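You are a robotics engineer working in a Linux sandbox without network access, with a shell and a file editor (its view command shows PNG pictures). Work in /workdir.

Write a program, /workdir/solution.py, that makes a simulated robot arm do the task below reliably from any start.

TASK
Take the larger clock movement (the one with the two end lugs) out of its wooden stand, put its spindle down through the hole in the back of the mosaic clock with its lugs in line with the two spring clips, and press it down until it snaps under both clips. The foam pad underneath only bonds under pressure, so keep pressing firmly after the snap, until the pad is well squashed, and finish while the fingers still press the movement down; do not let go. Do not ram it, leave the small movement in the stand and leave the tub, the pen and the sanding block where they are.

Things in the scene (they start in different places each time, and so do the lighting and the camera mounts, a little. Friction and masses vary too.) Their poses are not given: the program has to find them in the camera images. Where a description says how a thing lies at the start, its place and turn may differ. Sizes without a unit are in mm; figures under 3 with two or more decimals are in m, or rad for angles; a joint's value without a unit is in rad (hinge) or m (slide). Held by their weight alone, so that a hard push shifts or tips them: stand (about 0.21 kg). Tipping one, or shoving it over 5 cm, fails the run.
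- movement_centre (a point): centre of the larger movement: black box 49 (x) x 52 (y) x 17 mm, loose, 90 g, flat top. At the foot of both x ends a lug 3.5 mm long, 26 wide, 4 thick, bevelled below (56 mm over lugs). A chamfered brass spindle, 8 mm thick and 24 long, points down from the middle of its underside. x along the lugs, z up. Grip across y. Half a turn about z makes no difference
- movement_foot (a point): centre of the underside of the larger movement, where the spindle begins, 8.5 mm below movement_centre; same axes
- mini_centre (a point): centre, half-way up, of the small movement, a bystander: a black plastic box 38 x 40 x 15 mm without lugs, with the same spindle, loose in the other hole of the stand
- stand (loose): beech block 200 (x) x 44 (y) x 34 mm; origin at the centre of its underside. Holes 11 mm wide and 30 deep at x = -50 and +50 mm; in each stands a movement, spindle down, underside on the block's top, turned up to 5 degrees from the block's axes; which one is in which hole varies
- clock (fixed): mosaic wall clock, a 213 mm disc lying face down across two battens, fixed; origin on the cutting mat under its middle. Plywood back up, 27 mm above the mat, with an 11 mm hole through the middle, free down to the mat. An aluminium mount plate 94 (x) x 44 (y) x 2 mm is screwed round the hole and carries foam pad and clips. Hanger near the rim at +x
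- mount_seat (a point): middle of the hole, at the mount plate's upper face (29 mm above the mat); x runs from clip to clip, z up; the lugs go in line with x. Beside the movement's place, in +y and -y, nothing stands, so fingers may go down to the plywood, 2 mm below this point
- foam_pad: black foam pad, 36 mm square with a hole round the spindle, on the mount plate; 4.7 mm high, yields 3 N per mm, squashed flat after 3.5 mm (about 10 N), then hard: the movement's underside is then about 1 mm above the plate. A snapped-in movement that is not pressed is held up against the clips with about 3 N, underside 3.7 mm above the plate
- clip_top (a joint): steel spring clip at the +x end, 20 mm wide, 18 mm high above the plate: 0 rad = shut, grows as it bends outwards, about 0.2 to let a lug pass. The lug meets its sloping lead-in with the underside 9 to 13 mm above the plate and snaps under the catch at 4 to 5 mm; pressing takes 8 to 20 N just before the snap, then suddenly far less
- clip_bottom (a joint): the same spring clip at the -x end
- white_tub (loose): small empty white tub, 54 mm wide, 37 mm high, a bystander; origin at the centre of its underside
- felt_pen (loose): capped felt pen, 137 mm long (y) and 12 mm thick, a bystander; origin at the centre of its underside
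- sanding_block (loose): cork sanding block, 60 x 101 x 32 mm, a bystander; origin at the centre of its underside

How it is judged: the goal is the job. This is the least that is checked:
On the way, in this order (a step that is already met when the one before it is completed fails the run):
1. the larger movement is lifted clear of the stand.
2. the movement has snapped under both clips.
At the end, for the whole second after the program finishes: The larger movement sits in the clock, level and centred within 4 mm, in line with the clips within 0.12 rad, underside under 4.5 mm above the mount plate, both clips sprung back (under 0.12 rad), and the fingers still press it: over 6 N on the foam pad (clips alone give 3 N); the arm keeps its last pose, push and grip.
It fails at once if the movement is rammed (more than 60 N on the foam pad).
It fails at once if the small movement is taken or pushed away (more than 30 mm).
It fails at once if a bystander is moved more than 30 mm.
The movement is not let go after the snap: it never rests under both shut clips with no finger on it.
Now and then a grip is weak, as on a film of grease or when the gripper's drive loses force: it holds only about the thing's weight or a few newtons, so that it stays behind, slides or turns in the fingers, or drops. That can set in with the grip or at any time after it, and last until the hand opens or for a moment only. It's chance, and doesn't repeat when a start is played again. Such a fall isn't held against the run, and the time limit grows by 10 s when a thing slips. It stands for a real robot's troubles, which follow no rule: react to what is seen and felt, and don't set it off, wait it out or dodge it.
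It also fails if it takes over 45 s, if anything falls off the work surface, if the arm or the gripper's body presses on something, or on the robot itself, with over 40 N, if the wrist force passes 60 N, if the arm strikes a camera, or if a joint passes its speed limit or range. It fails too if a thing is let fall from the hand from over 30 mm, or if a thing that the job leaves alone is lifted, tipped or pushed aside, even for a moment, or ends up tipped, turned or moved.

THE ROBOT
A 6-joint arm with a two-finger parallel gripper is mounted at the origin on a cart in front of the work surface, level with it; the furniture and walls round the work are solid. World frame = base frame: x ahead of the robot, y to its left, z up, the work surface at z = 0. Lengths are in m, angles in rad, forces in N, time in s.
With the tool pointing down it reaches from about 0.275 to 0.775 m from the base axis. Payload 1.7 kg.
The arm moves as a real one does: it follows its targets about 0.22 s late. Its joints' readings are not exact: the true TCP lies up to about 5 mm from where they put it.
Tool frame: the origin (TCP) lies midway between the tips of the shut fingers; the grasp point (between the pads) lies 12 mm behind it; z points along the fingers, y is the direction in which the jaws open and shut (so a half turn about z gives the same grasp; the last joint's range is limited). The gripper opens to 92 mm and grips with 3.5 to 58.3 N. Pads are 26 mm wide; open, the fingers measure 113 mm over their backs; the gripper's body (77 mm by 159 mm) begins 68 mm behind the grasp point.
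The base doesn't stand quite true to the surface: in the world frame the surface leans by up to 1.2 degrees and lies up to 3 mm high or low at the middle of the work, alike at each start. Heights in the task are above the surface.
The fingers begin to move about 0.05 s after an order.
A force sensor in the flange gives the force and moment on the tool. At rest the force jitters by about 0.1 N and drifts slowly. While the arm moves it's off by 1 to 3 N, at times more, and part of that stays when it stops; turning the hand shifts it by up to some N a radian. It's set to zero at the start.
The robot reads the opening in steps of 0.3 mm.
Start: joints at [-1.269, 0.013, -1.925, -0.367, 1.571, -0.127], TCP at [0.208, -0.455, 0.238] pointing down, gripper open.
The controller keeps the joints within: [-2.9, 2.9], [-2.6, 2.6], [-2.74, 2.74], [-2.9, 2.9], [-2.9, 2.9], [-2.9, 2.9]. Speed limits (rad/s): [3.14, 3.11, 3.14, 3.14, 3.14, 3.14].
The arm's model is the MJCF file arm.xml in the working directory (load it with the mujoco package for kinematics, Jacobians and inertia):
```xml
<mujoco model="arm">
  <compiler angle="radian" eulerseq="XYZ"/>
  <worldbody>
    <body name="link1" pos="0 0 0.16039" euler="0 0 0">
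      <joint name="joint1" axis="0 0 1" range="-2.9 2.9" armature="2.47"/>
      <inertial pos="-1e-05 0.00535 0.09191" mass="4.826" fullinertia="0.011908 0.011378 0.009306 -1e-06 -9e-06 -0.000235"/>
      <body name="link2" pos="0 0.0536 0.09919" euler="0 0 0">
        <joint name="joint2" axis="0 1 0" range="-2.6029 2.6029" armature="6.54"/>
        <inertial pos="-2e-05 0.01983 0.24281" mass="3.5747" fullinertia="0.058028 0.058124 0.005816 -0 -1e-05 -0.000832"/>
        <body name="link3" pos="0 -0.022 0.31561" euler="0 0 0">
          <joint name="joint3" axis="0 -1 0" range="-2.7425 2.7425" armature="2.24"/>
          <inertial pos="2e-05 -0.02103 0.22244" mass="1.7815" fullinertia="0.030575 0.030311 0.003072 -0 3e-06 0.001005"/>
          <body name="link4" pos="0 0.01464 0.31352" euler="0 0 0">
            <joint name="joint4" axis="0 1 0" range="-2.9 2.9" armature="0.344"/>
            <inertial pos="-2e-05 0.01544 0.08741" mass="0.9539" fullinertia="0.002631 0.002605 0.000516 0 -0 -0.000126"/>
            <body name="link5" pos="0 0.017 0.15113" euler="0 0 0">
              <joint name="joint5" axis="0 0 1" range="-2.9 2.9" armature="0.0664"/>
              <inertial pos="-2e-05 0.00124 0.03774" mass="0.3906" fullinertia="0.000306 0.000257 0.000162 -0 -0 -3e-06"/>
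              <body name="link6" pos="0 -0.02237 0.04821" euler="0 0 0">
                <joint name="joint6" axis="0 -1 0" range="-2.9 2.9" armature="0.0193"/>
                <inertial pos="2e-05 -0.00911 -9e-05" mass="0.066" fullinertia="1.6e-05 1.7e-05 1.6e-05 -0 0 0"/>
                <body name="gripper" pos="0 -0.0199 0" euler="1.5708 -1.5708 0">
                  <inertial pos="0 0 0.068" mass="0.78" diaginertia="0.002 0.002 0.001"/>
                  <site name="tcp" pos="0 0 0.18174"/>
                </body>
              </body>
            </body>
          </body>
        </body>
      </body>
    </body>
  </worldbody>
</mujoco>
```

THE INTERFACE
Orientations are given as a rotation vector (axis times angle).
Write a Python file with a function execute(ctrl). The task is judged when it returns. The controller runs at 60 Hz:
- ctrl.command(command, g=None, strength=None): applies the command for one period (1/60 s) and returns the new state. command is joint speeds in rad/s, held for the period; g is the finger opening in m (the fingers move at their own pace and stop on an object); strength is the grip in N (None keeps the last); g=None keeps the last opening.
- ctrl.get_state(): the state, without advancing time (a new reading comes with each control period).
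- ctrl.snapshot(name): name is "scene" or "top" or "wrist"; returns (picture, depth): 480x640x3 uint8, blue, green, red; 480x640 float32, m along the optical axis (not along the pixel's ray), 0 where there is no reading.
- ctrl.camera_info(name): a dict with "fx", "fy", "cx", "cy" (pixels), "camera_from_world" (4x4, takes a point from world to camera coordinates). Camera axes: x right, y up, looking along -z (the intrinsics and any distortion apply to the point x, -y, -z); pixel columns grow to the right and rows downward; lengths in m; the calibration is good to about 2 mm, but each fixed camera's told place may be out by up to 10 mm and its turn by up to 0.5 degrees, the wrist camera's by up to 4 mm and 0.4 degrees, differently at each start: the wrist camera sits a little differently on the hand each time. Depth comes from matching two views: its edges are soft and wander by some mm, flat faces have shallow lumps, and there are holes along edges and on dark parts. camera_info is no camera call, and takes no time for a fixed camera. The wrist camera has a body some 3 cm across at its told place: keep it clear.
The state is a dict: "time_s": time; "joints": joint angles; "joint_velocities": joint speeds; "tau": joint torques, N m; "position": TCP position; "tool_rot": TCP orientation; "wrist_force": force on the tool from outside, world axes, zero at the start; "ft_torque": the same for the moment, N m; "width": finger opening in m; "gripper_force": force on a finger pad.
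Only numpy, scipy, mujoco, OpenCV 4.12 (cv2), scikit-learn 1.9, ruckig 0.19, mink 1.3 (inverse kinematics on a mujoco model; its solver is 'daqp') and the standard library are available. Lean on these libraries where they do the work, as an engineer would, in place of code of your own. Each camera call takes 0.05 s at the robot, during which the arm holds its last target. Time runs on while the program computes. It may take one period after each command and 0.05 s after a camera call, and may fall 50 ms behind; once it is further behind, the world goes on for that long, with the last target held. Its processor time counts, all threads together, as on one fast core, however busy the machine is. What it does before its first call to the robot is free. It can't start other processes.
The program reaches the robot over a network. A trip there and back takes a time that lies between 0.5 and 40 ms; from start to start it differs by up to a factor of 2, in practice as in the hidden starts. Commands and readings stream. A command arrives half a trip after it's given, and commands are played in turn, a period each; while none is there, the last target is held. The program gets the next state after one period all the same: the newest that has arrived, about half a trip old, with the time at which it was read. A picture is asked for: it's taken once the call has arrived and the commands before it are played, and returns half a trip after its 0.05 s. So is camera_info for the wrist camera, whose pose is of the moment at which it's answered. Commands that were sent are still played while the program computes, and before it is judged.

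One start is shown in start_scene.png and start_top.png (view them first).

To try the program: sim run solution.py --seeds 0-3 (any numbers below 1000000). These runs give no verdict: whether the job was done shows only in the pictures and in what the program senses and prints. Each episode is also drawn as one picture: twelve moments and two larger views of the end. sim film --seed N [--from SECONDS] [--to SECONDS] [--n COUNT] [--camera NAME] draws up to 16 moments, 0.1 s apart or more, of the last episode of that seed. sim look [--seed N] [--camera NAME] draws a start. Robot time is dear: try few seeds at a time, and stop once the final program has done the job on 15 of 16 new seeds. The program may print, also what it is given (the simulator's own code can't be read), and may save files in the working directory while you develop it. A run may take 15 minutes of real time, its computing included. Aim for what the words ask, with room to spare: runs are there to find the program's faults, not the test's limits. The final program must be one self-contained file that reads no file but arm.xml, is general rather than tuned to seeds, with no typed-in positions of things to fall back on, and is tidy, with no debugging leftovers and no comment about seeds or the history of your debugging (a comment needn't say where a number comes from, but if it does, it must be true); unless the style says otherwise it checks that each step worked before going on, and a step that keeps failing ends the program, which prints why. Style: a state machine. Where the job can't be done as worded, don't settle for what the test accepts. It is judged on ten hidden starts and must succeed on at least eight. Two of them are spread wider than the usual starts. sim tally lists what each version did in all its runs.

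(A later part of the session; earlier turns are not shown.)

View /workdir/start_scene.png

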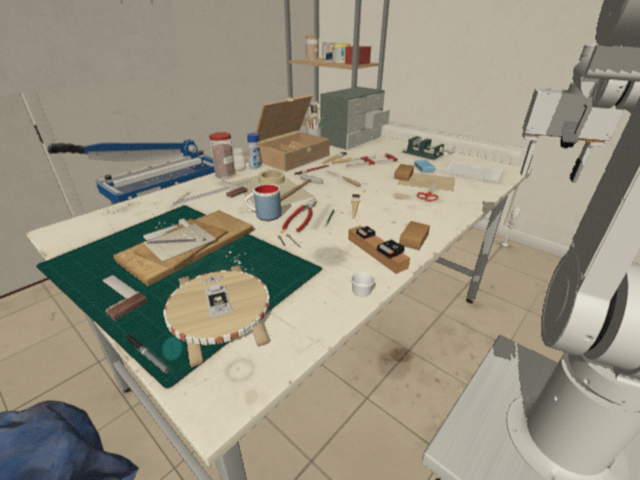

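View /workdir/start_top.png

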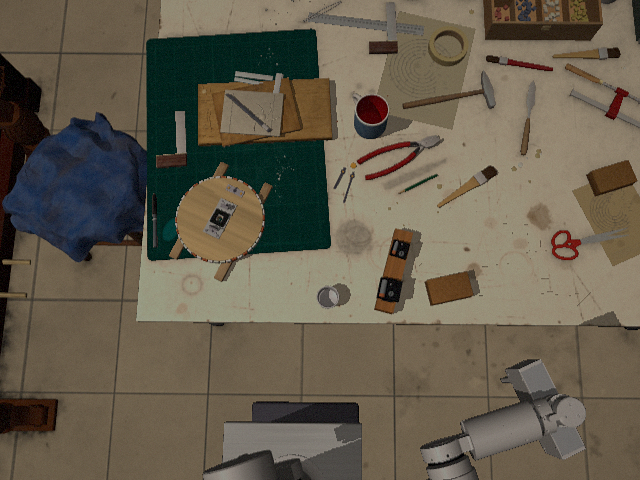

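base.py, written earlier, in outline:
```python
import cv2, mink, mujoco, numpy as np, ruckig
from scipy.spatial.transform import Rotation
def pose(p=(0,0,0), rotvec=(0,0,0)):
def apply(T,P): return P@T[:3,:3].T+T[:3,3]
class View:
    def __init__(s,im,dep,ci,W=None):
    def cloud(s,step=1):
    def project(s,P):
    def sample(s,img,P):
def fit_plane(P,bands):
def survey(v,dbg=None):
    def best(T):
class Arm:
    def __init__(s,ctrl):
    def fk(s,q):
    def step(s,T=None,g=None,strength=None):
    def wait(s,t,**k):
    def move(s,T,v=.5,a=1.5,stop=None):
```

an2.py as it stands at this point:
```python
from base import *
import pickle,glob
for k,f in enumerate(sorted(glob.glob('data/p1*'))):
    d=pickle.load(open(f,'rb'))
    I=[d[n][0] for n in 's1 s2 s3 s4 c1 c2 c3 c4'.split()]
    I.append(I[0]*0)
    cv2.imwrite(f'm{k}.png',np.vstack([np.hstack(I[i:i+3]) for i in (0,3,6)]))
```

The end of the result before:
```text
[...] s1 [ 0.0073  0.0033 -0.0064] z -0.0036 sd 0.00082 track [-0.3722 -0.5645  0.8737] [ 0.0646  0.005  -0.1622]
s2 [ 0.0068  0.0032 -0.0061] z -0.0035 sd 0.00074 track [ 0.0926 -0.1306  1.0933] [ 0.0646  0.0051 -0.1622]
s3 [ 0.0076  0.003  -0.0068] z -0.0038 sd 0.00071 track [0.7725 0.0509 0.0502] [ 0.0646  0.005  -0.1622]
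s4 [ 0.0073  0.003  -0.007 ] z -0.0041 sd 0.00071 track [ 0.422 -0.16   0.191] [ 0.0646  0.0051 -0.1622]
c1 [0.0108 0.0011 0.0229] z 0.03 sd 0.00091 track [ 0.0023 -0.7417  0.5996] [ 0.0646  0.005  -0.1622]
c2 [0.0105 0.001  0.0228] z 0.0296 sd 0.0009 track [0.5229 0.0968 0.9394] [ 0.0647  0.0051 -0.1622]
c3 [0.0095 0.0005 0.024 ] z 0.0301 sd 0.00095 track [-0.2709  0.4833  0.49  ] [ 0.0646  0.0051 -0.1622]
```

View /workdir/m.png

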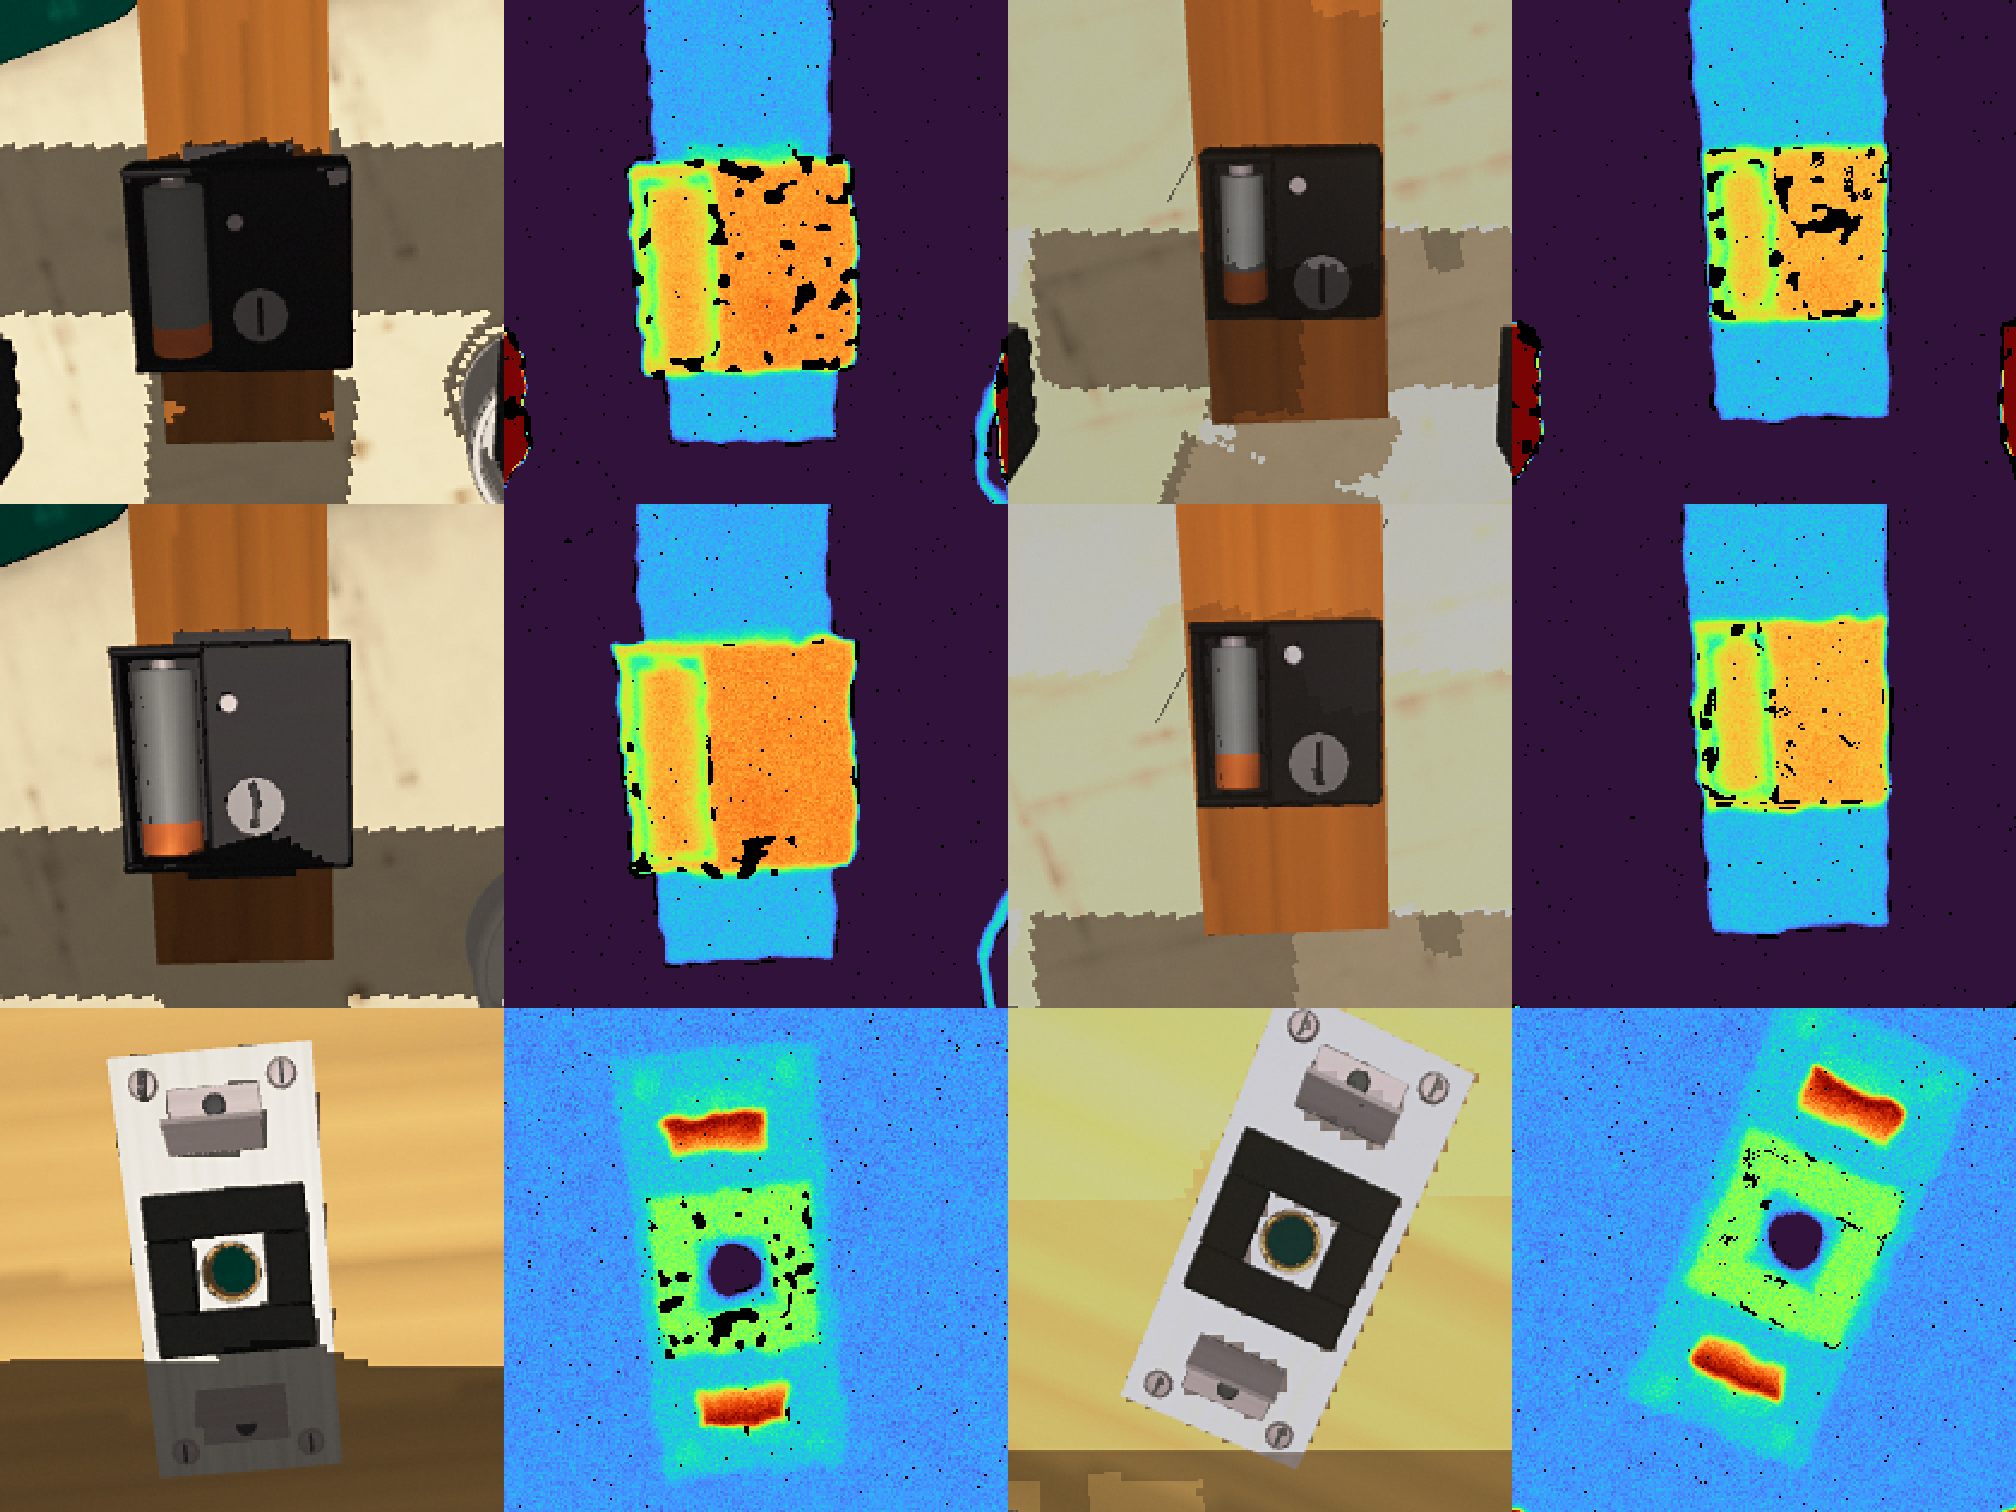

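```bash
cd /workdir; cat > an4.py <<'E'
from base import *
import pickle,glob
np.set_printoptions(precision=2,suppress=True,linewidth=150)
V=[]
for f in sorted(glob.glob('data/p0*')):
    d=pickle.load(open(f,'rb'));V.append((*d['wrist'][0],d['wrist'][1],d['state']))
for f in sorted(glob.glob('data/p1*')):
    d=pickle.load(open(f,'rb'));V+= [d[n][:4] for n in('s1','c1','c3','c4')]
rows=[]
for k,(im,dep,ci,st) in enumerate(V):
    tool=pose(st['position'],st['tool_rot']); v=View(im,dep,ci); v.W=inv(tool)@v.W; P=v.cloud()*1e3; w=st['width']*500
    F=P[(P[:,2]>-90)&(P[:,2]<15)&(abs(P[:,0])<45)]
    o=[]
    for s in(1,-1):
        G=F[(F[:,1]*s>0)&(F[:,2]>-30)]
        pad=G[(abs(G[:,0])<6)&(G[:,2]<-8)]
        if len(pad): o+=[np.median(pad[:,1])-s*w, np.percentile(G[:,2],99.5), np.median(G[(G[:,1]*s>w+5)&(G[:,2]<-8),0])]
    B=P[(P[:,2]<-90)&(P[:,2]>-105)&(abs(P[:,1])<30)]
    print(k,w,np.array(o),np.median(B[:,0]).round(2), np.percentile(P[(abs(P[:,1])<20)&(P[:,0]>30)&(P[:,2]<-50),2],99.5).round(2))
    if k in(0,1,3,5):
        c=np.zeros((500,1300,3),'u1')
        for a,o_,in((1,450),(0,1050)):
            u=(F[:,a]*4.5+o_).astype(int).clip(0,1299);vv=((F[:,2]+92)*4.5).astype(int)
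            c[vv,u]=cv2.applyColorMap(np.clip((F[:,0]+20)*6,0,255).astype('u1'),cv2.COLORMAP_TURBO)[:,0]; c[:,o_]=128
        c[414]=128
        rows.append(np.hstack([c,cv2.resize(im[260:385,130:280],None,fx=4,fy=4,interpolation=0)]))
cv2.imwrite('m.png',np.vstack(rows))
E
python3 an4.py
```

View /workdir/m.png

```text
Traceback (most recent call last):
  File "/workdir/an4.py", line 19, in <module>
    print(k,w,np.array(o),np.median(B[:,0]).round(2), np.percentile(P[(abs(P[:,1])<20)&(P[:,0]>30)&(P[:,2]<-50),2],99.5).round(2))
                                                      ~~~~~~~~~~~~~^^^^^^^^^^^^^^^^^^^^^^^^^^^^^^^^^^^^^^^^^^^^^^^^^^^^^
IndexError: index -1 is out of bounds for axis 0 with size 0
```

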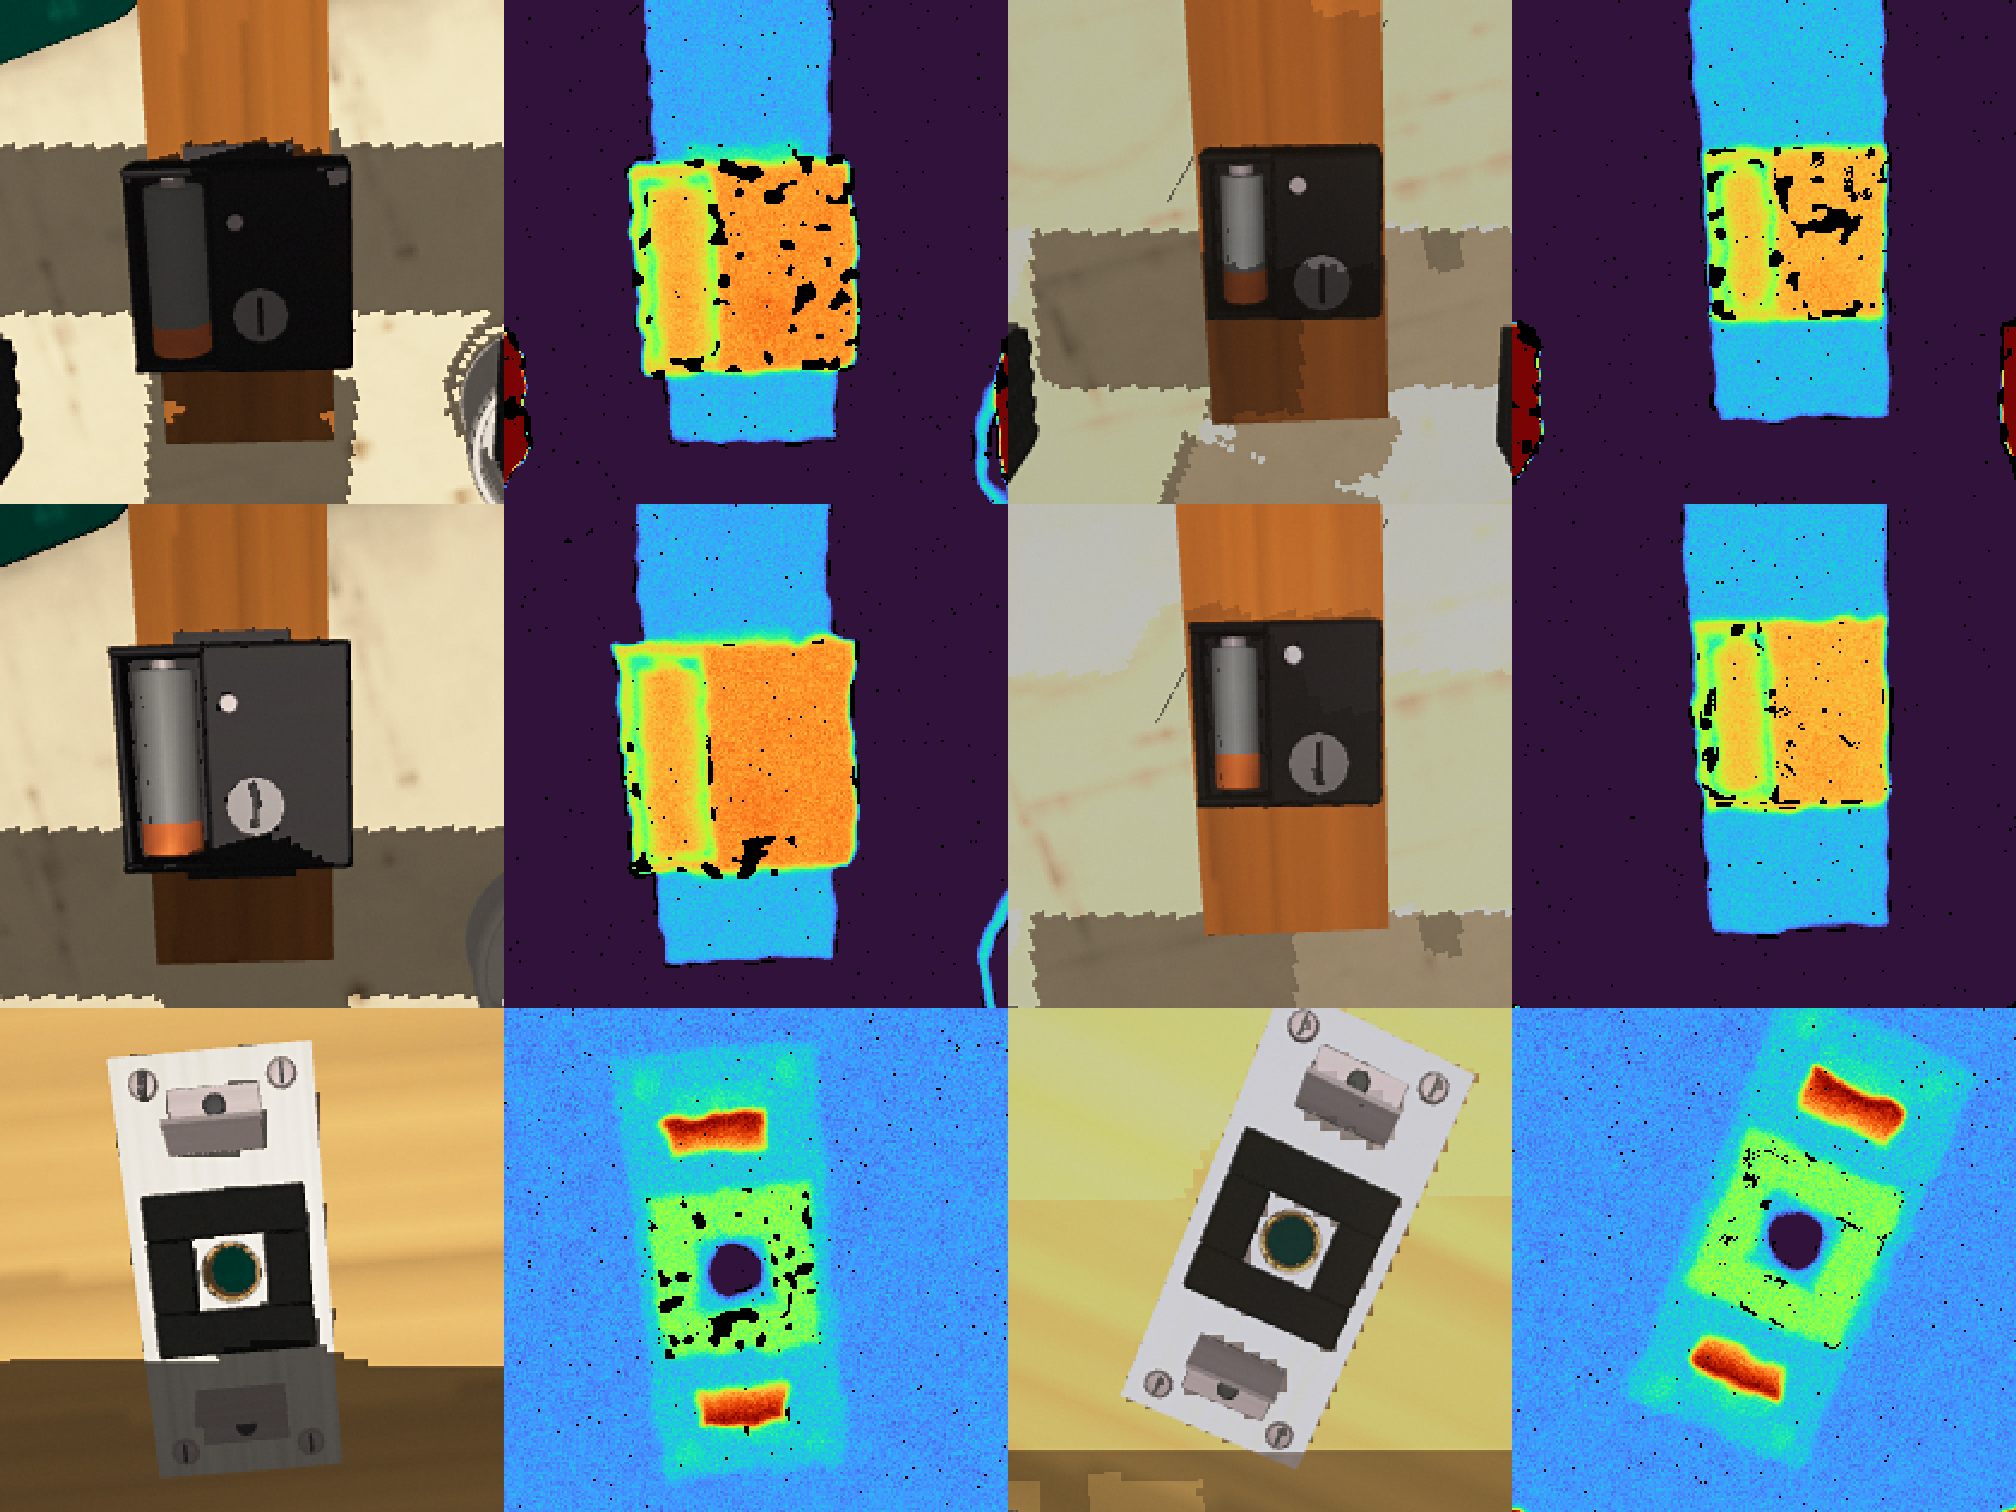

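```bash
cd /workdir; python3 - <<'E'
s=open('an4.py').read()
s=s.replace("np.median(B[:,0]).round(2), np.percentile(P[(abs(P[:,1])<20)&(P[:,0]>30)&(P[:,2]<-50),2],99.5).round(2))","np.median(B[:,0]).round(2), np.percentile(P[(abs(P[:,1])<20)&(P[:,2]<-50),2],99).round(2))")
open('an4.py','w').write(s)
E
python3 an4.py
```

View /workdir/m.png

```text
0 46.019999999999996 [-0.91 11.85  8.81 -0.68 10.45  9.18] 18.3 -94.93
1 46.019999999999996 [-4.02 13.23  5.6  -3.87 13.03 10.32] 19.76 -97.19
2 46.019999999999996 [-0.22 11.32  9.69 -0.42 11.69  9.7 ] 19.0 -96.88
3 46.019999999999996 [-1.37 13.79 11.88 -1.31 12.79 12.45] 21.55 -97.86
4 46.019999999999996 [-1.41 13.69 12.06 -1.22 13.79 12.04] 21.5 -97.71
5 26.052 [-1.   12.92 12.08 -1.19 14.21 12.27] 21.44 -98.26
6 0.156 [  9.74  14.58  12.57 -15.99  14.3   12.47] 19.15 -51.59
7 46.019999999999996 [-1.   12.4  13.19 -1.17 12.32 13.14] 22.43 -95.0
8 46.019999999999996 [-1.28 12.92 13.08 -1.04 13.04 13.1 ] 22.44 -94.69
9 26.052 [-1.33 14.26 13.41 -1.05 14.55 12.98] 22.39 -94.97
10 0.156 [ 10.41  14.69  13.13 -14.76  14.37  13.05] 22.3 -52.96
```

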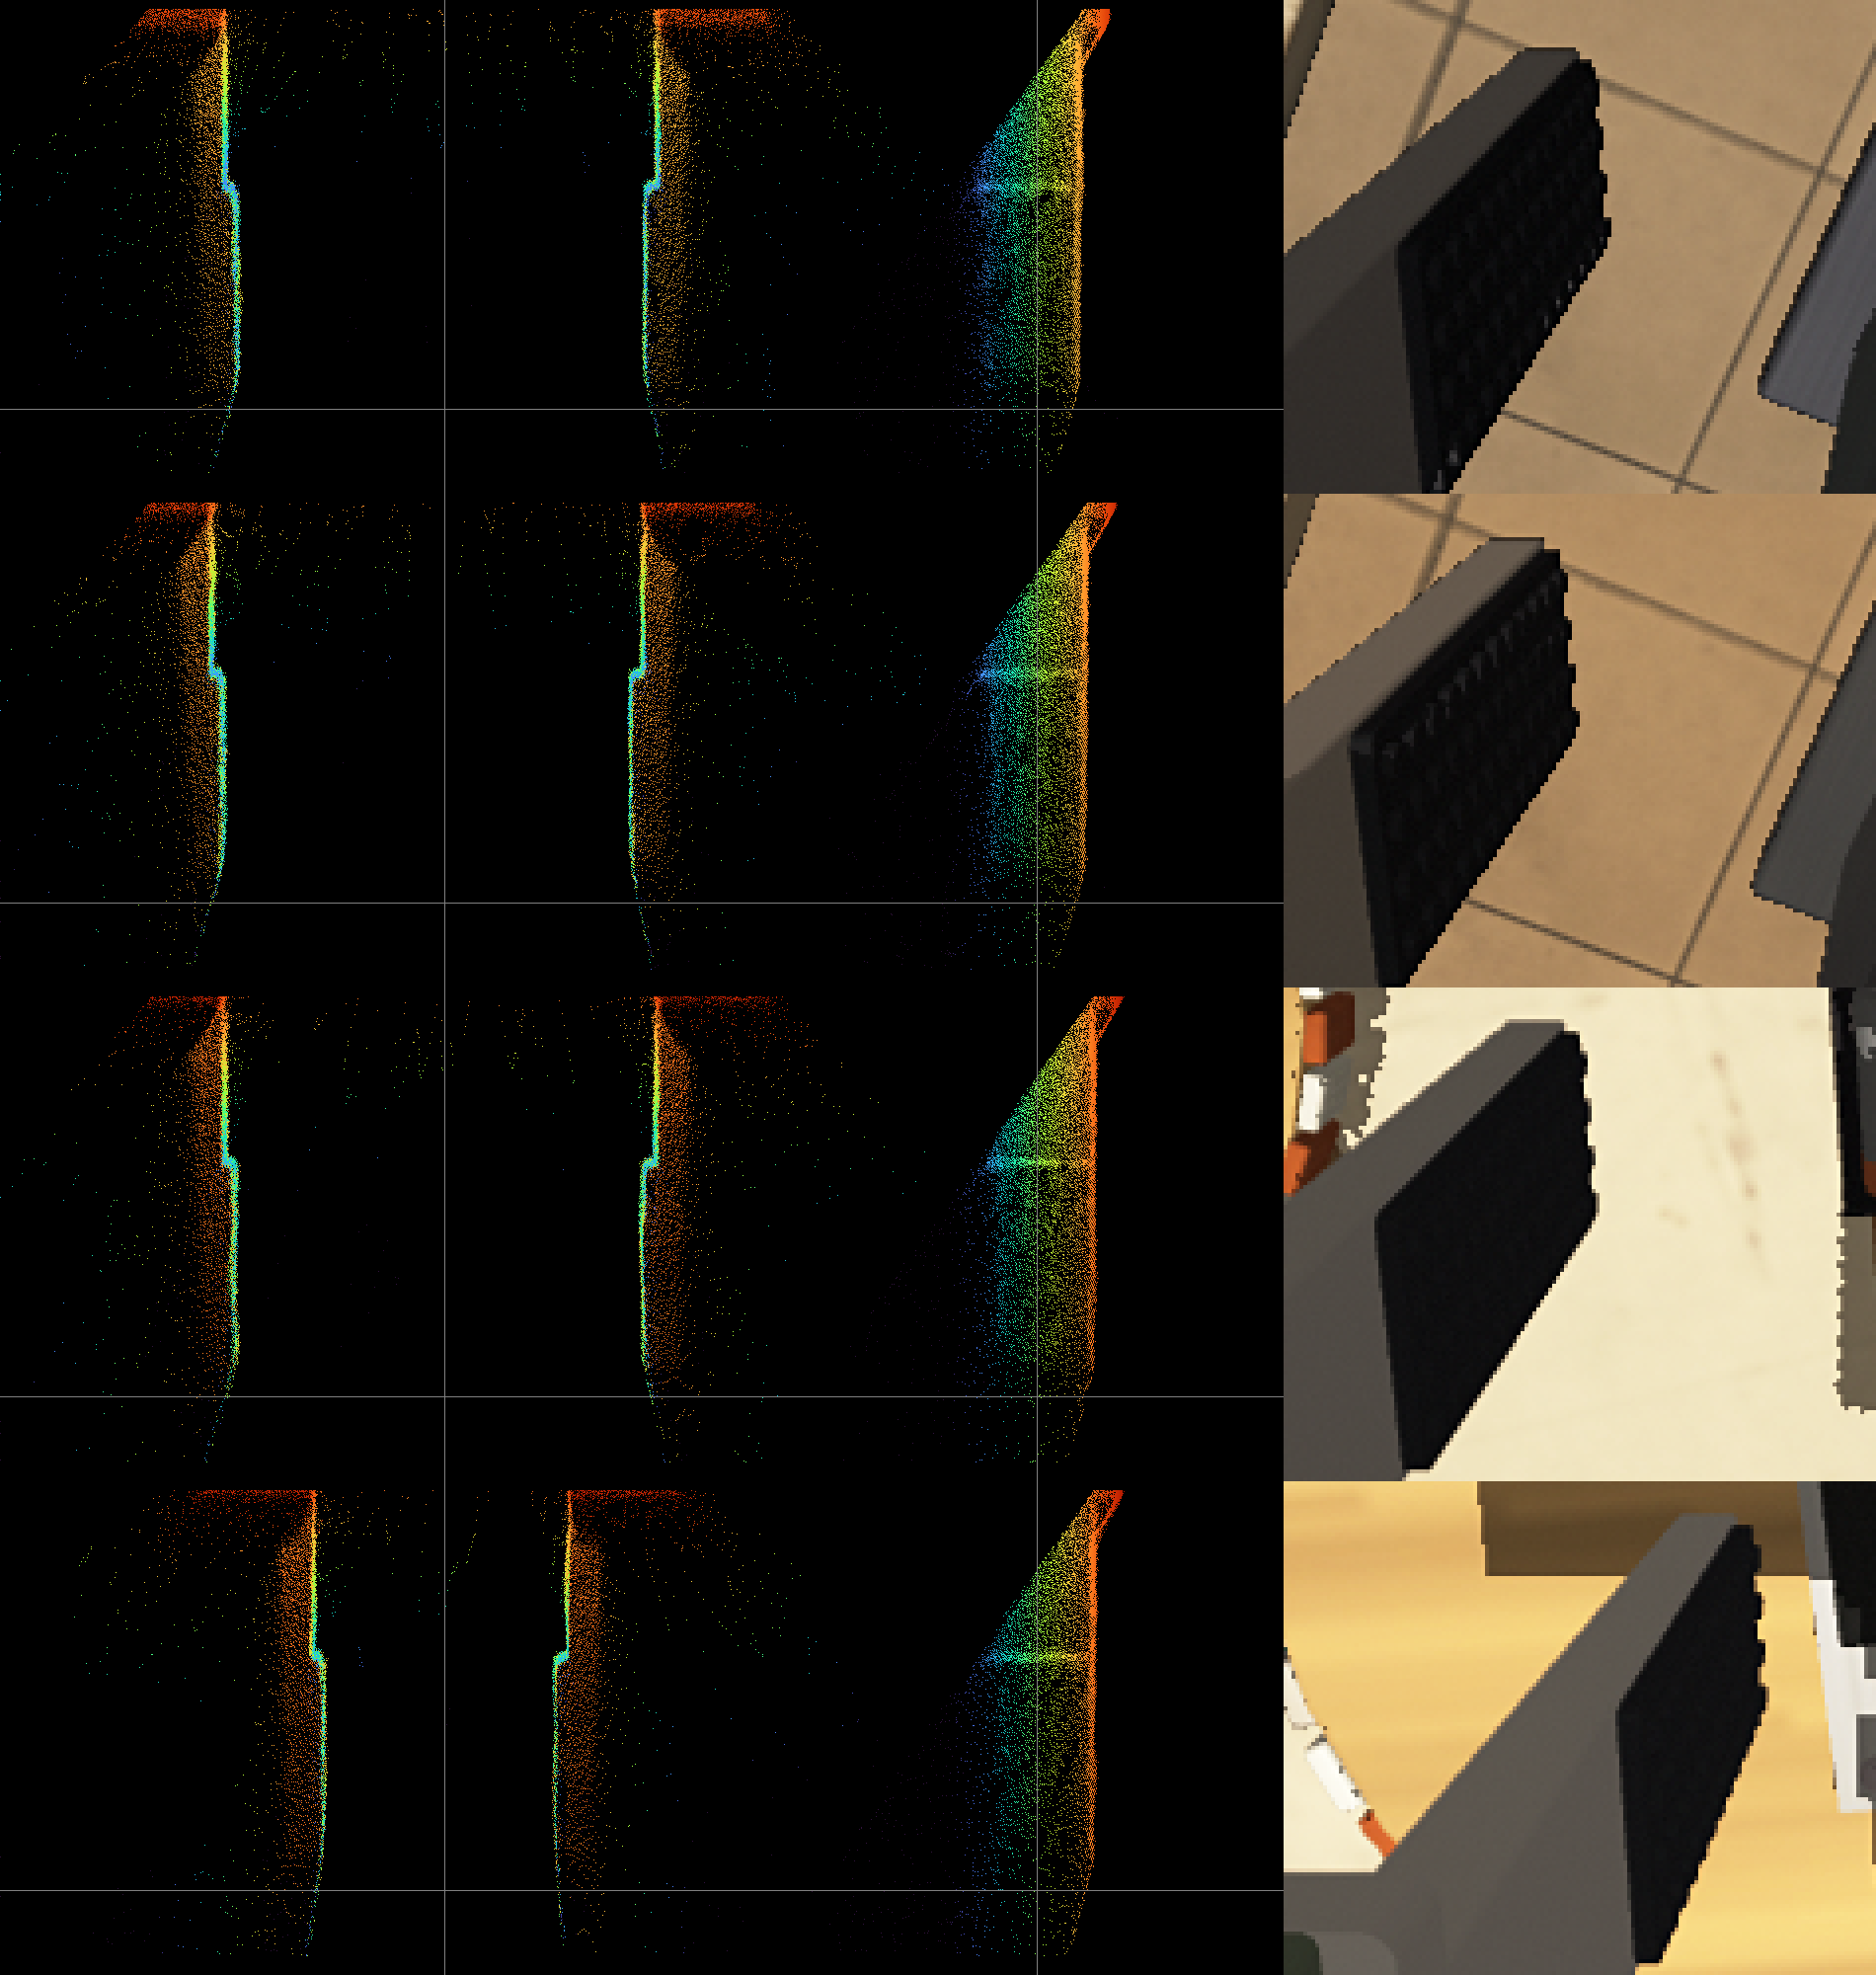

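```bash
cd /workdir; cat > p_head.py <<'E'
"""Fit the larger clock movement into the mosaic clock and keep it pressed down.

Frames are 4x4 matrices. The movement's frame ("foot") is at the centre of its
underside, the mount's ("seat") at the middle of the hole; both have z up and
x along the lugs or clips. Units are m, rad, N and s.
"""
import cv2
import mink
import mujoco
import numpy as np
import ruckig
from scipy import ndimage
from scipy.spatial.transform import Rotation
from sklearn.cluster import DBSCAN

cv2.setNumThreads(1)
inv, norm = np.linalg.inv, np.linalg.norm

# The things.
BODY = np.array([0.049, 0.052, 0.017])
SPINDLE_LENGTH = 0.024
LUG_WIDTH = 0.026
STAND = np.array([0.200, 0.044, 0.034])
STAND_HOLE_X = 0.050
CLOCK_RADIUS = 0.1065
CLOCK_HEIGHT = 0.029
PLATE_THICKNESS = 0.002
FOAM = np.array([0.036, 0.036, 0.0047])
CLIP_HEIGHT = 0.018

# The robot.
DT = 1 / 60
JOINT_SPEED = 2.2
OPEN = 0.092
FINGER_FLANK_X = 0.011
PAD_HEEL_Z = -0.0515

# The method.
GRIP_FORCE = 55.0
TIP_HEIGHT = 0.003


class StepFailed(Exception):
    """A step's own check found that it did not work."""


# ---------------------------------------------------------------- geometry

def pose(position=(0, 0, 0), rotvec=(0, 0, 0)):
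    frame = np.eye(4)
    frame[:3, :3] = Rotation.from_rotvec(rotvec).as_matrix()
    frame[:3, 3] = position
    return frame


def shift(x=0.0, y=0.0, z=0.0):
    return pose((x, y, z))


def turn(x=0.0, y=0.0, z=0.0):
    return pose(rotvec=(x, y, z))


def rotvec_of(frame):
    return Rotation.from_matrix(frame[:3, :3]).as_rotvec()


def apply(frame, points):
    return points @ frame[:3, :3].T + frame[:3, 3]


def facing_out(frame):
    """The frame or its half turn about z, whichever has x pointing away from the base."""
    return frame if frame[:2, 0] @ frame[:2, 3] >= 0 else frame @ turn(z=np.pi)


DOWN = turn(x=np.pi)
TOOL_ON_FOOT = shift(z=TIP_HEIGHT) @ DOWN


def fit_plane(frame, points, bands):
    """Lift and lean the frame's xy plane onto the points, in ever narrower bands round it."""
    for band in bands:
        local = apply(inv(frame), points)
        near = local[abs(local[:, 2]) < band]
        if len(near) < 60:
            raise StepFailed("no flat face where one was expected")
        a, b, c = np.linalg.lstsq(np.c_[near[:, :2], np.ones(len(near))], near[:, 2], rcond=None)[0]
        frame = frame @ pose((0, 0, c), (np.arctan(b), -np.arctan(a), 0))
    return frame


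def clusters(points, cell=0.002):
    """Connected groups of the points, thinned to one point a cell, largest group first."""
    if not len(points):
        return []
    points = points[np.unique(np.round(points / cell), axis=0, return_index=True)[1]]
    labels = DBSCAN(eps=2 * cell, min_samples=5).fit_predict(points)
    return sorted((points[labels == k] for k in range(labels.max() + 1)), key=len, reverse=True)


# ------------------------------------------------------------------ vision

class View:
    """A picture with depth, and the pose of the camera that took it."""

    def __init__(self, snapshot, info, camera):
        self.picture, self.depth = snapshot
        self.focal = np.array([info["fx"], -info["fy"]])
        self.centre = np.array([info["cx"], info["cy"]])
        self.camera = camera

    def cloud(self, stride=1, mask=True):
        rows, columns = np.multiply(np.nonzero(((self.depth > 0) & mask)[::stride, ::stride]), stride)
        rays = np.c_[(np.c_[columns, rows] - self.centre) / self.focal, -np.ones(len(rows))]
        return apply(self.camera, rays * self.depth[rows, columns, None])

    def colours(self, grid):
        """The picture sampled at a 2-D grid of points in space."""
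        local = apply(inv(self.camera), grid)
        pixels = self.centre - self.focal * local[..., :2] / local[..., 2:]
        return cv2.remap(self.picture, pixels.astype(np.float32), None, cv2.INTER_LINEAR).astype(float)


def camera_offset(view, width):
    """How far a wrist view, in tool axes, misplaces the open fingers."""
    x, y, z = view.cloud().T
    along_pad = (abs(z + 0.027) < 0.015) & (abs(x) < 0.02)
    faces = [along_pad & (abs(x) < 0.005) & (abs(y - side * width / 2) < 0.007) for side in (1, -1)]
    if min(face.sum() for face in faces) < 30:
        raise StepFailed("the wrist camera does not see both finger pads")
    left, right = (np.median(y[face]) for face in faces)
    dy = (left + right) / 2
    behind_face = abs(y - dy) - (left - right) / 2
    dx = np.median(x[along_pad & (abs(behind_face - 0.0045) < 0.002)]) - FINGER_FLANK_X
    heel = (abs(behind_face - 0.0014) < 0.0006) & (abs(x - dx) < 0.009) & (abs(z - PAD_HEEL_Z) < 0.007)
    if heel.sum() < 10:
        raise StepFailed("the wrist camera does not see the ends of the finger pads")
    return np.array([dx, dy, np.median(z[heel]) - PAD_HEEL_Z])


def survey_bench(view):
    """Rough frames of the clock and the stand on the bench, from their shapes in a height map."""
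    cell, margin = 0.004, 32
    points = view.cloud()
    points = points[(abs(points[:, 2]) < 0.1) & (points[:, 0] > 0.2) & (norm(points[:, :2], axis=1) < 0.92)]
    bench = fit_plane(shift(z=np.median(points[:, 2])), points[::10], (0.02, 0.01, 0.006, 0.005))
    x, y, z = apply(inv(bench), points).T
    edges = np.arange(0.2, 0.92, cell), np.arange(-0.9, 0.9, cell)
    total, count = (ndimage.gaussian_filter(np.histogram2d(x, y, edges, weights=w)[0], 1) for w in (z, None))
    heights = np.pad(np.clip(total / (count + 1e-6), 0, 0.07), margin).astype(np.float32)
    u, v = np.mgrid[-margin:margin + 1, -margin:margin + 1] * cell

    def match(shape, window, yaw):
        cost = cv2.matchTemplate(heights, ndimage.gaussian_filter(shape, 1).astype(np.float32),
                                 cv2.TM_SQDIFF, mask=window.astype(np.float32))
        i, j = np.unravel_index(cost.argmin(), cost.shape)
        place = (edges[0][i] + cell / 2, edges[1][j] + cell / 2, 0)
        return np.sqrt(cost[i, j] / window.sum()), bench @ pose(place, (0, 0, yaw))

    def match_stand(yaw):
        along, across = abs(u * np.cos(yaw) + v * np.sin(yaw)), abs(v * np.cos(yaw) - u * np.sin(yaw))
        profile = STAND[2] * (along < STAND[0] / 2) + 0.014 * (abs(along - STAND_HOLE_X) < 0.022)
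        return match(profile * (across < STAND[1] / 2), (along < 0.115) & (across < 0.04), yaw)

    radius = np.hypot(u, v)
    clock_misfit, clock = match(CLOCK_HEIGHT * (radius < CLOCK_RADIUS), radius < CLOCK_RADIUS + 0.02, 0)
    stand_misfit, stand = min(map(match_stand, np.radians(np.arange(-90, 90, 10))), key=lambda m: m[0])
    if max(clock_misfit, stand_misfit) > 0.014:
        raise StepFailed("the top camera does not show both the clock and the stand")
    return clock, facing_out(stand)


EDGE_OFFSETS = np.linspace(-0.005, 0.005, 101)


def edge_strength(view, face, size, axis, side, inner=0.0):
    """How plainly a black face ends at one of its edges, for each of EDGE_OFFSETS along the axis.

    The part of the edge within `inner` of its middle is left out. Ratios of
    brightness and of colour are used, which shadows change little.
    """
    stations = np.linspace(inner, size[1 - axis] / 2 - 0.002, 12)
    grid = np.zeros((2 * len(stations), len(EDGE_OFFSETS), 3))
    grid[..., axis] = side * size[axis] / 2 + EDGE_OFFSETS
    grid[..., 1 - axis] = np.r_[stations, -stations][:, None]
    colours = view.colours(apply(face, grid))
    bright = colours.max(axis=2) + 30
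    not_black = np.log(bright) + 2 * np.ptp(colours, axis=2) / bright
    slope = side * ndimage.gaussian_filter1d(not_black, 4, axis=1, order=1)
    return np.sqrt(np.maximum(slope, 0)).mean(axis=0)


def fit_outline(view, face, size, lug_width=0.0):
    """Shift and turn a face, seen square on, within its plane onto a black rectangle's outline."""
    def attempt(yaw):
        turned = face @ turn(z=yaw)
        strengths = np.array([np.sqrt(edge_strength(view, turned, size, axis, 1, inner)
                                      * edge_strength(view, turned, size, axis, -1, inner))
                              for axis, inner in enumerate((lug_width / 2 + 0.001, 0.001))])
        return strengths.max(axis=1), turned @ shift(*EDGE_OFFSETS[strengths.argmax(axis=1)])

    for span in (0.15, 0.03):
        strength, face = max(map(attempt, np.linspace(-span, span, 13)), key=lambda a: a[0].sum())
    print("outline", strength)
    if strength.min() < 0.12:
        raise StepFailed("no black outline of the expected size")
    return face


def locate_seat(view, guess):
    """The seat, from the plywood's plane and the two clips that stand above it."""
    points = view.cloud(2)
    local = apply(inv(guess), points)
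    radius = norm(local[:, :2], axis=1)
    ring = (radius > 0.054) & (radius < 0.09) & (abs(local[:, 2]) < 0.025)
    if not ring.any():
        raise StepFailed("the clock's back is not in view")
    plywood = fit_plane(guess @ shift(z=np.median(local[ring, 2])), points[ring], (0.005, 0.002, 0.0015))
    plate = plywood @ shift(z=PLATE_THICKNESS)
    local = apply(inv(plate), points[radius < 0.065])
    clips = clusters(local[abs(local[:, 2] - CLIP_HEIGHT) < 0.008, :2])[:2]
    if len(clips) < 2:
        raise StepFailed("the two clips are not in view")
    first, second = (clip.mean(axis=0) for clip in clips)
    if not 0.05 < norm(first - second) < 0.075:
        raise StepFailed("what stands on the clock is not a pair of clips")
    return facing_out(plate @ shift(*(first + second) / 2) @ turn(z=np.arctan2(*(first - second)[::-1])))


def locate_in_stand(view, stand):
    """The foot of the larger of the two boxes on the stand."""
    points = view.cloud(2)
    local = apply(inv(stand), points)
    around = (abs(local[:, 0]) < 0.14) & (abs(local[:, 1]) < 0.08) & (abs(local[:, 2]) < 0.022)
    if not around.any():
        raise StepFailed("the bench round the stand is not in view")
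    bench = fit_plane(stand @ shift(z=np.median(local[around, 2])), points[around], (0.005, 0.002, 0.0015))
    top = bench @ shift(z=STAND[2])
    local = apply(inv(top), points)
    boxes = clusters(local[(abs(local - (0, 0, 0.016)) < (0.11, 0.055, 0.008)).all(axis=1), :2])[:2]
    if len(boxes) < 2:
        raise StepFailed("the stand does not hold two movements")
    rectangles = sorted((cv2.minAreaRect(box.astype(np.float32)) for box in boxes), key=lambda r: sum(r[1]))
    small, large = (np.array(centre) for centre, _, _ in rectangles)
    print("boxes", [r[1] for r in rectangles], norm(large - small))
    if abs(norm(large - small) - 2 * STAND_HOLE_X) > 0.012 or min(rectangles[1][1]) < 0.044:
        raise StepFailed("the boxes on the stand are not the two movements")
    return facing_out(top @ shift(*large) @ turn(z=np.arctan2(*(large - small)[::-1])))

E
cat > p_arm.py <<'E'

# ------------------------------------------------------------------ the arm

class Arm:
    """Cartesian motion, gripping and sensing on top of the joint-speed interface."""

    def __init__(self, ctrl):
        self.kinematics = mink.Configuration(mujoco.MjModel.from_xml_path("arm.xml"))
        self.task = mink.FrameTask("tcp", "site", position_cost=1.0, orientation_cost=0.3)
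        self.ctrl = ctrl
        self.state = ctrl.get_state()
        self.joint_target = np.array(self.state["joints"])
        self.target = self.tool
        self.force_zero = np.zeros(3)
        self.camera_info = ctrl.camera_info("wrist")
        self.camera_in_tool = inv(self.tool) @ inv(self.camera_info["camera_from_world"])

    @property
    def tool(self):
        return pose(self.state["position"], self.state["tool_rot"])

    @property
    def force(self):
        return self.state["wrist_force"] - self.force_zero

    def solve(self, joints, target, iterations=2):
        self.kinematics.update(joints)
        self.task.set_target(mink.SE3.from_matrix(target))
        for _ in range(iterations):
            speeds = mink.solve_ik(self.kinematics, [self.task], DT, "daqp", damping=1e-6)
            self.kinematics.integrate_inplace(speeds, DT)
        return self.kinematics.q

    def step(self, target=None, opening=None):
        """One control period, towards a new tool pose if one is given."""
        speeds = np.zeros(6)
        if target is not None:
            speeds = (self.solve(self.joint_target, target) - self.joint_target) / DT
            speeds /= max(1.0, abs(speeds).max() / JOINT_SPEED)
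            self.joint_target += speeds * DT
            self.target = target
        self.state = self.ctrl.command(speeds, opening, GRIP_FORCE)

    def move(self, goal, speed=0.5, stop=lambda: False):
        """Run the tool's target along a straight line; False if `stop` cut that short."""
        start = self.target
        way = inv(start) @ goal
        line, rotvec = way[:3, 3], rotvec_of(way)
        length = max(norm(line), 0.3 * norm(rotvec), 1e-6)
        request, profile = ruckig.InputParameter(1), ruckig.Trajectory(1)
        request.target_position = [length]
        request.max_velocity, request.max_acceleration, request.max_jerk = [speed], [1.5], [12.0]
        ruckig.Ruckig(1).calculate(request, profile)
        for time in np.arange(DT, profile.duration + DT, DT):
            share = profile.at_time(min(time, profile.duration))[0][0] / length
            self.step(start @ pose(share * line, share * rotvec))
            if stop():
                return False
        return True

    def settle(self, speed=0.003):
        """Wait until the lagging arm has come to rest, and take the force there as zero."""
        for _ in range(12):
            before, forces = self.state["position"], []
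            for _ in range(6):
                self.step()
                forces.append(self.state["wrist_force"])
            caught_up = abs(self.state["joints"] - self.joint_target).max() < 0.01
            if caught_up and norm(self.state["position"] - before) < speed * 6 * DT:
                break
        self.force_zero = np.mean(forces, axis=0)

    def set_fingers(self, opening):
        """Move the fingers, wait until they stop, and return the opening they reached."""
        widths = []
        while len(widths) < 15 or (np.ptp(widths[-7:]) > 0.0004 and len(widths) < 90):
            self.step(opening=opening)
            widths.append(self.state["width"])
        return widths[-1]

    def look(self):
        snapshot = self.ctrl.snapshot("wrist")
        self.state = self.ctrl.get_state()
        return View(snapshot, self.camera_info, self.tool @ self.camera_in_tool)

    def look_at(self, face, tip_height):
        """A wrist view from square above a face, with the fingertips this high over it."""
        self.move(face @ shift(z=tip_height) @ DOWN @ shift(*-self.camera_in_tool[:2, 3]))
        self.settle()
        return self.look()

    def calibrate_camera(self):
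        """Correct the wrist camera's told place by where it sees the open fingers."""
        view = View(self.ctrl.snapshot("wrist"), self.camera_info, self.camera_in_tool)
        offset = camera_offset(view, self.state["width"])
        print("cam", offset * 1e3)
        self.camera_in_tool = shift(*-offset) @ self.camera_in_tool

E
cat p_head.py p_arm.py > lib.py; cat > an5.py <<'E'
from lib import *
import pickle,glob,time
np.set_printoptions(precision=3,suppress=True,linewidth=150)
def S(T): return np.r_[T[:3,3]*1e3,np.degrees(rotvec_of(T))]
for f in sorted(glob.glob('data/p0*')):
    d=pickle.load(open(f,'rb'));st=d['state'];ci=d['wrist'][1]
    print(camera_offset(View(d['wrist'][0],ci,inv(pose(st['position'],st['tool_rot']))@inv(ci['camera_from_world'])),st['width'])*1e3)
for f in sorted(glob.glob('data/p1*')):
    d=pickle.load(open(f,'rb'));t=time.process_time()
    clock,stand=survey_bench(View(d['top'][:2],d['top'][2],inv(d['top'][2]['camera_from_world'])));print(S(clock),S(stand),time.process_time()-t)
    V={}
    for n in 's1 s2 s3 s4 c1 c2 c3'.split():
        im,dep,ci,st,tg=d[n];V[n]=View((im,dep),ci,inv(ci['camera_from_world']))
        print(n,camera_offset(View((im,dep),ci,inv(pose(st['position'],st['tool_rot']))@inv(ci['camera_from_world'])),st['width'])*1e3)
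    t=time.process_time();m=locate_in_stand(V['s1'],stand);print(S(m),time.process_time()-t)
    for n in 's1 s2 s3 s4'.split():
        try:t=time.process_time();print(n,S(fit_outline(V[n],m@shift(z=.017),BODY,LUG_WIDTH)),time.process_time()-t)
        except StepFailed as e:print(e)
    for n in 'c1 c2 c3'.split():
        s=locate_seat(V[n],clock@shift(z=.029));print(n,S(s),S(fit_outline(V[n],s@shift(z=.0047),FOAM)))
E
OMP_NUM_THREADS=1 OPENBLAS_NUM_THREADS=1 python3 an5.py
```

```text
[-1.682 -0.852  1.611]
[-0.331 -4.    -0.056]
[-0.942 -0.271 -0.573]
[577.931 125.99    4.66    0.065  -0.793  -0.   ] [ 545.934 -114.01     3.944    0.134   -0.785  -10.   ] 0.24224658999999993
s1 [ 1.605 -1.415 -1.586]
s2 [ 1.552 -1.462 -1.323]
s3 [ 1.452 -1.46  -1.406]
s4 [ 1.43  -1.336 -1.547]
c1 [ 1.412 -1.305 -1.137]
c2 [ 1.558 -1.492 -1.674]
c3 [ 1.497 -1.068 -1.112]
boxes [(0.03914887085556984, 0.03835149109363556), (0.04928474500775337, 0.05365057289600372)] 0.10148239852567391
[493.155 -92.731  35.682   0.786  -0.596 -13.898] 0.02066824899999986
outline [0.172 0.22 ]
s1 [496.599 -95.612  52.69    0.807  -0.569 -17.909] 0.052684811
outline [0.053 0.082]
no black outline of the expected size
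outline [0.347 0.188]
s3 [495.647 -94.122  52.697   0.786  -0.596 -13.898] 0.051041985999999984
outline [0.288 0.165]
s4 [494.311 -93.277  52.691   0.783  -0.6   -13.325] 0.049286838
outline [0.3   0.286]
c1 [576.099 132.086  35.302   0.185  -0.617   3.969] [576.025 131.264  39.998   0.181  -0.618   4.828]
outline [0.315 0.323]
c2 [576.023 131.901  34.985   0.201  -0.575   5.051] [575.839 131.168  39.681   0.202  -0.575   4.765]
outline [0.298 0.292]
c3 [575.777 130.865  35.395   0.208  -0.629   3.898] [576.939 130.758  40.107   0.204  -0.631   4.758]
[641.91  161.962  -4.5     0.395  -0.807   0.   ] [ 529.946 -278.023   -9.114    0.465   -0.77    -9.999] 0.23528065799999975
s1 [ 2.541 -1.172  3.226]
s2 [ 2.426 -1.253  3.412]
s3 [ 2.482 -1.172  3.365]
s4 [ 2.436 -1.264  3.384]
c1 [ 2.487 -1.227  3.391]
c2 [ 2.484 -1.215  3.189]
c3 [ 2.344 -1.255  3.589]
boxes [(0.03855079412460327, 0.04061388969421387), (0.05169859901070595, 0.0515831783413887)] 0.09994320419306793
[ 582.77  -292.958   30.872    0.233   -0.391  -12.706] 0.015876855999999773
outline [0.319 0.233]
s1 [ 582.843 -293.058   47.873    0.233   -0.391  -12.706] 0.05485767600000013
outline [0.383 0.193]
s2 [ 584.227 -294.19    47.879    0.235   -0.39   -13.279] 0.052183276999999695
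outline [0.    0.137]
no black outline of the expected size
outline [0. 0.]
no black outline of the expected size
outline [0.28  0.271]
c1 [645.783 159.078  31.951   0.216  -0.564 -23.231] [645.668 158.663  36.649   0.217  -0.563 -23.518]
outline [0.301 0.291]
c2 [646.046 159.156  31.577   0.2    -0.54  -24.093] [645.389 158.765  36.27    0.198  -0.541 -23.52 ]
outline [0.293 0.286]
c3 [646.066 158.208  31.962   0.177  -0.65  -22.84 ] [646.65  157.918  36.669   0.181  -0.649 -23.413]
```

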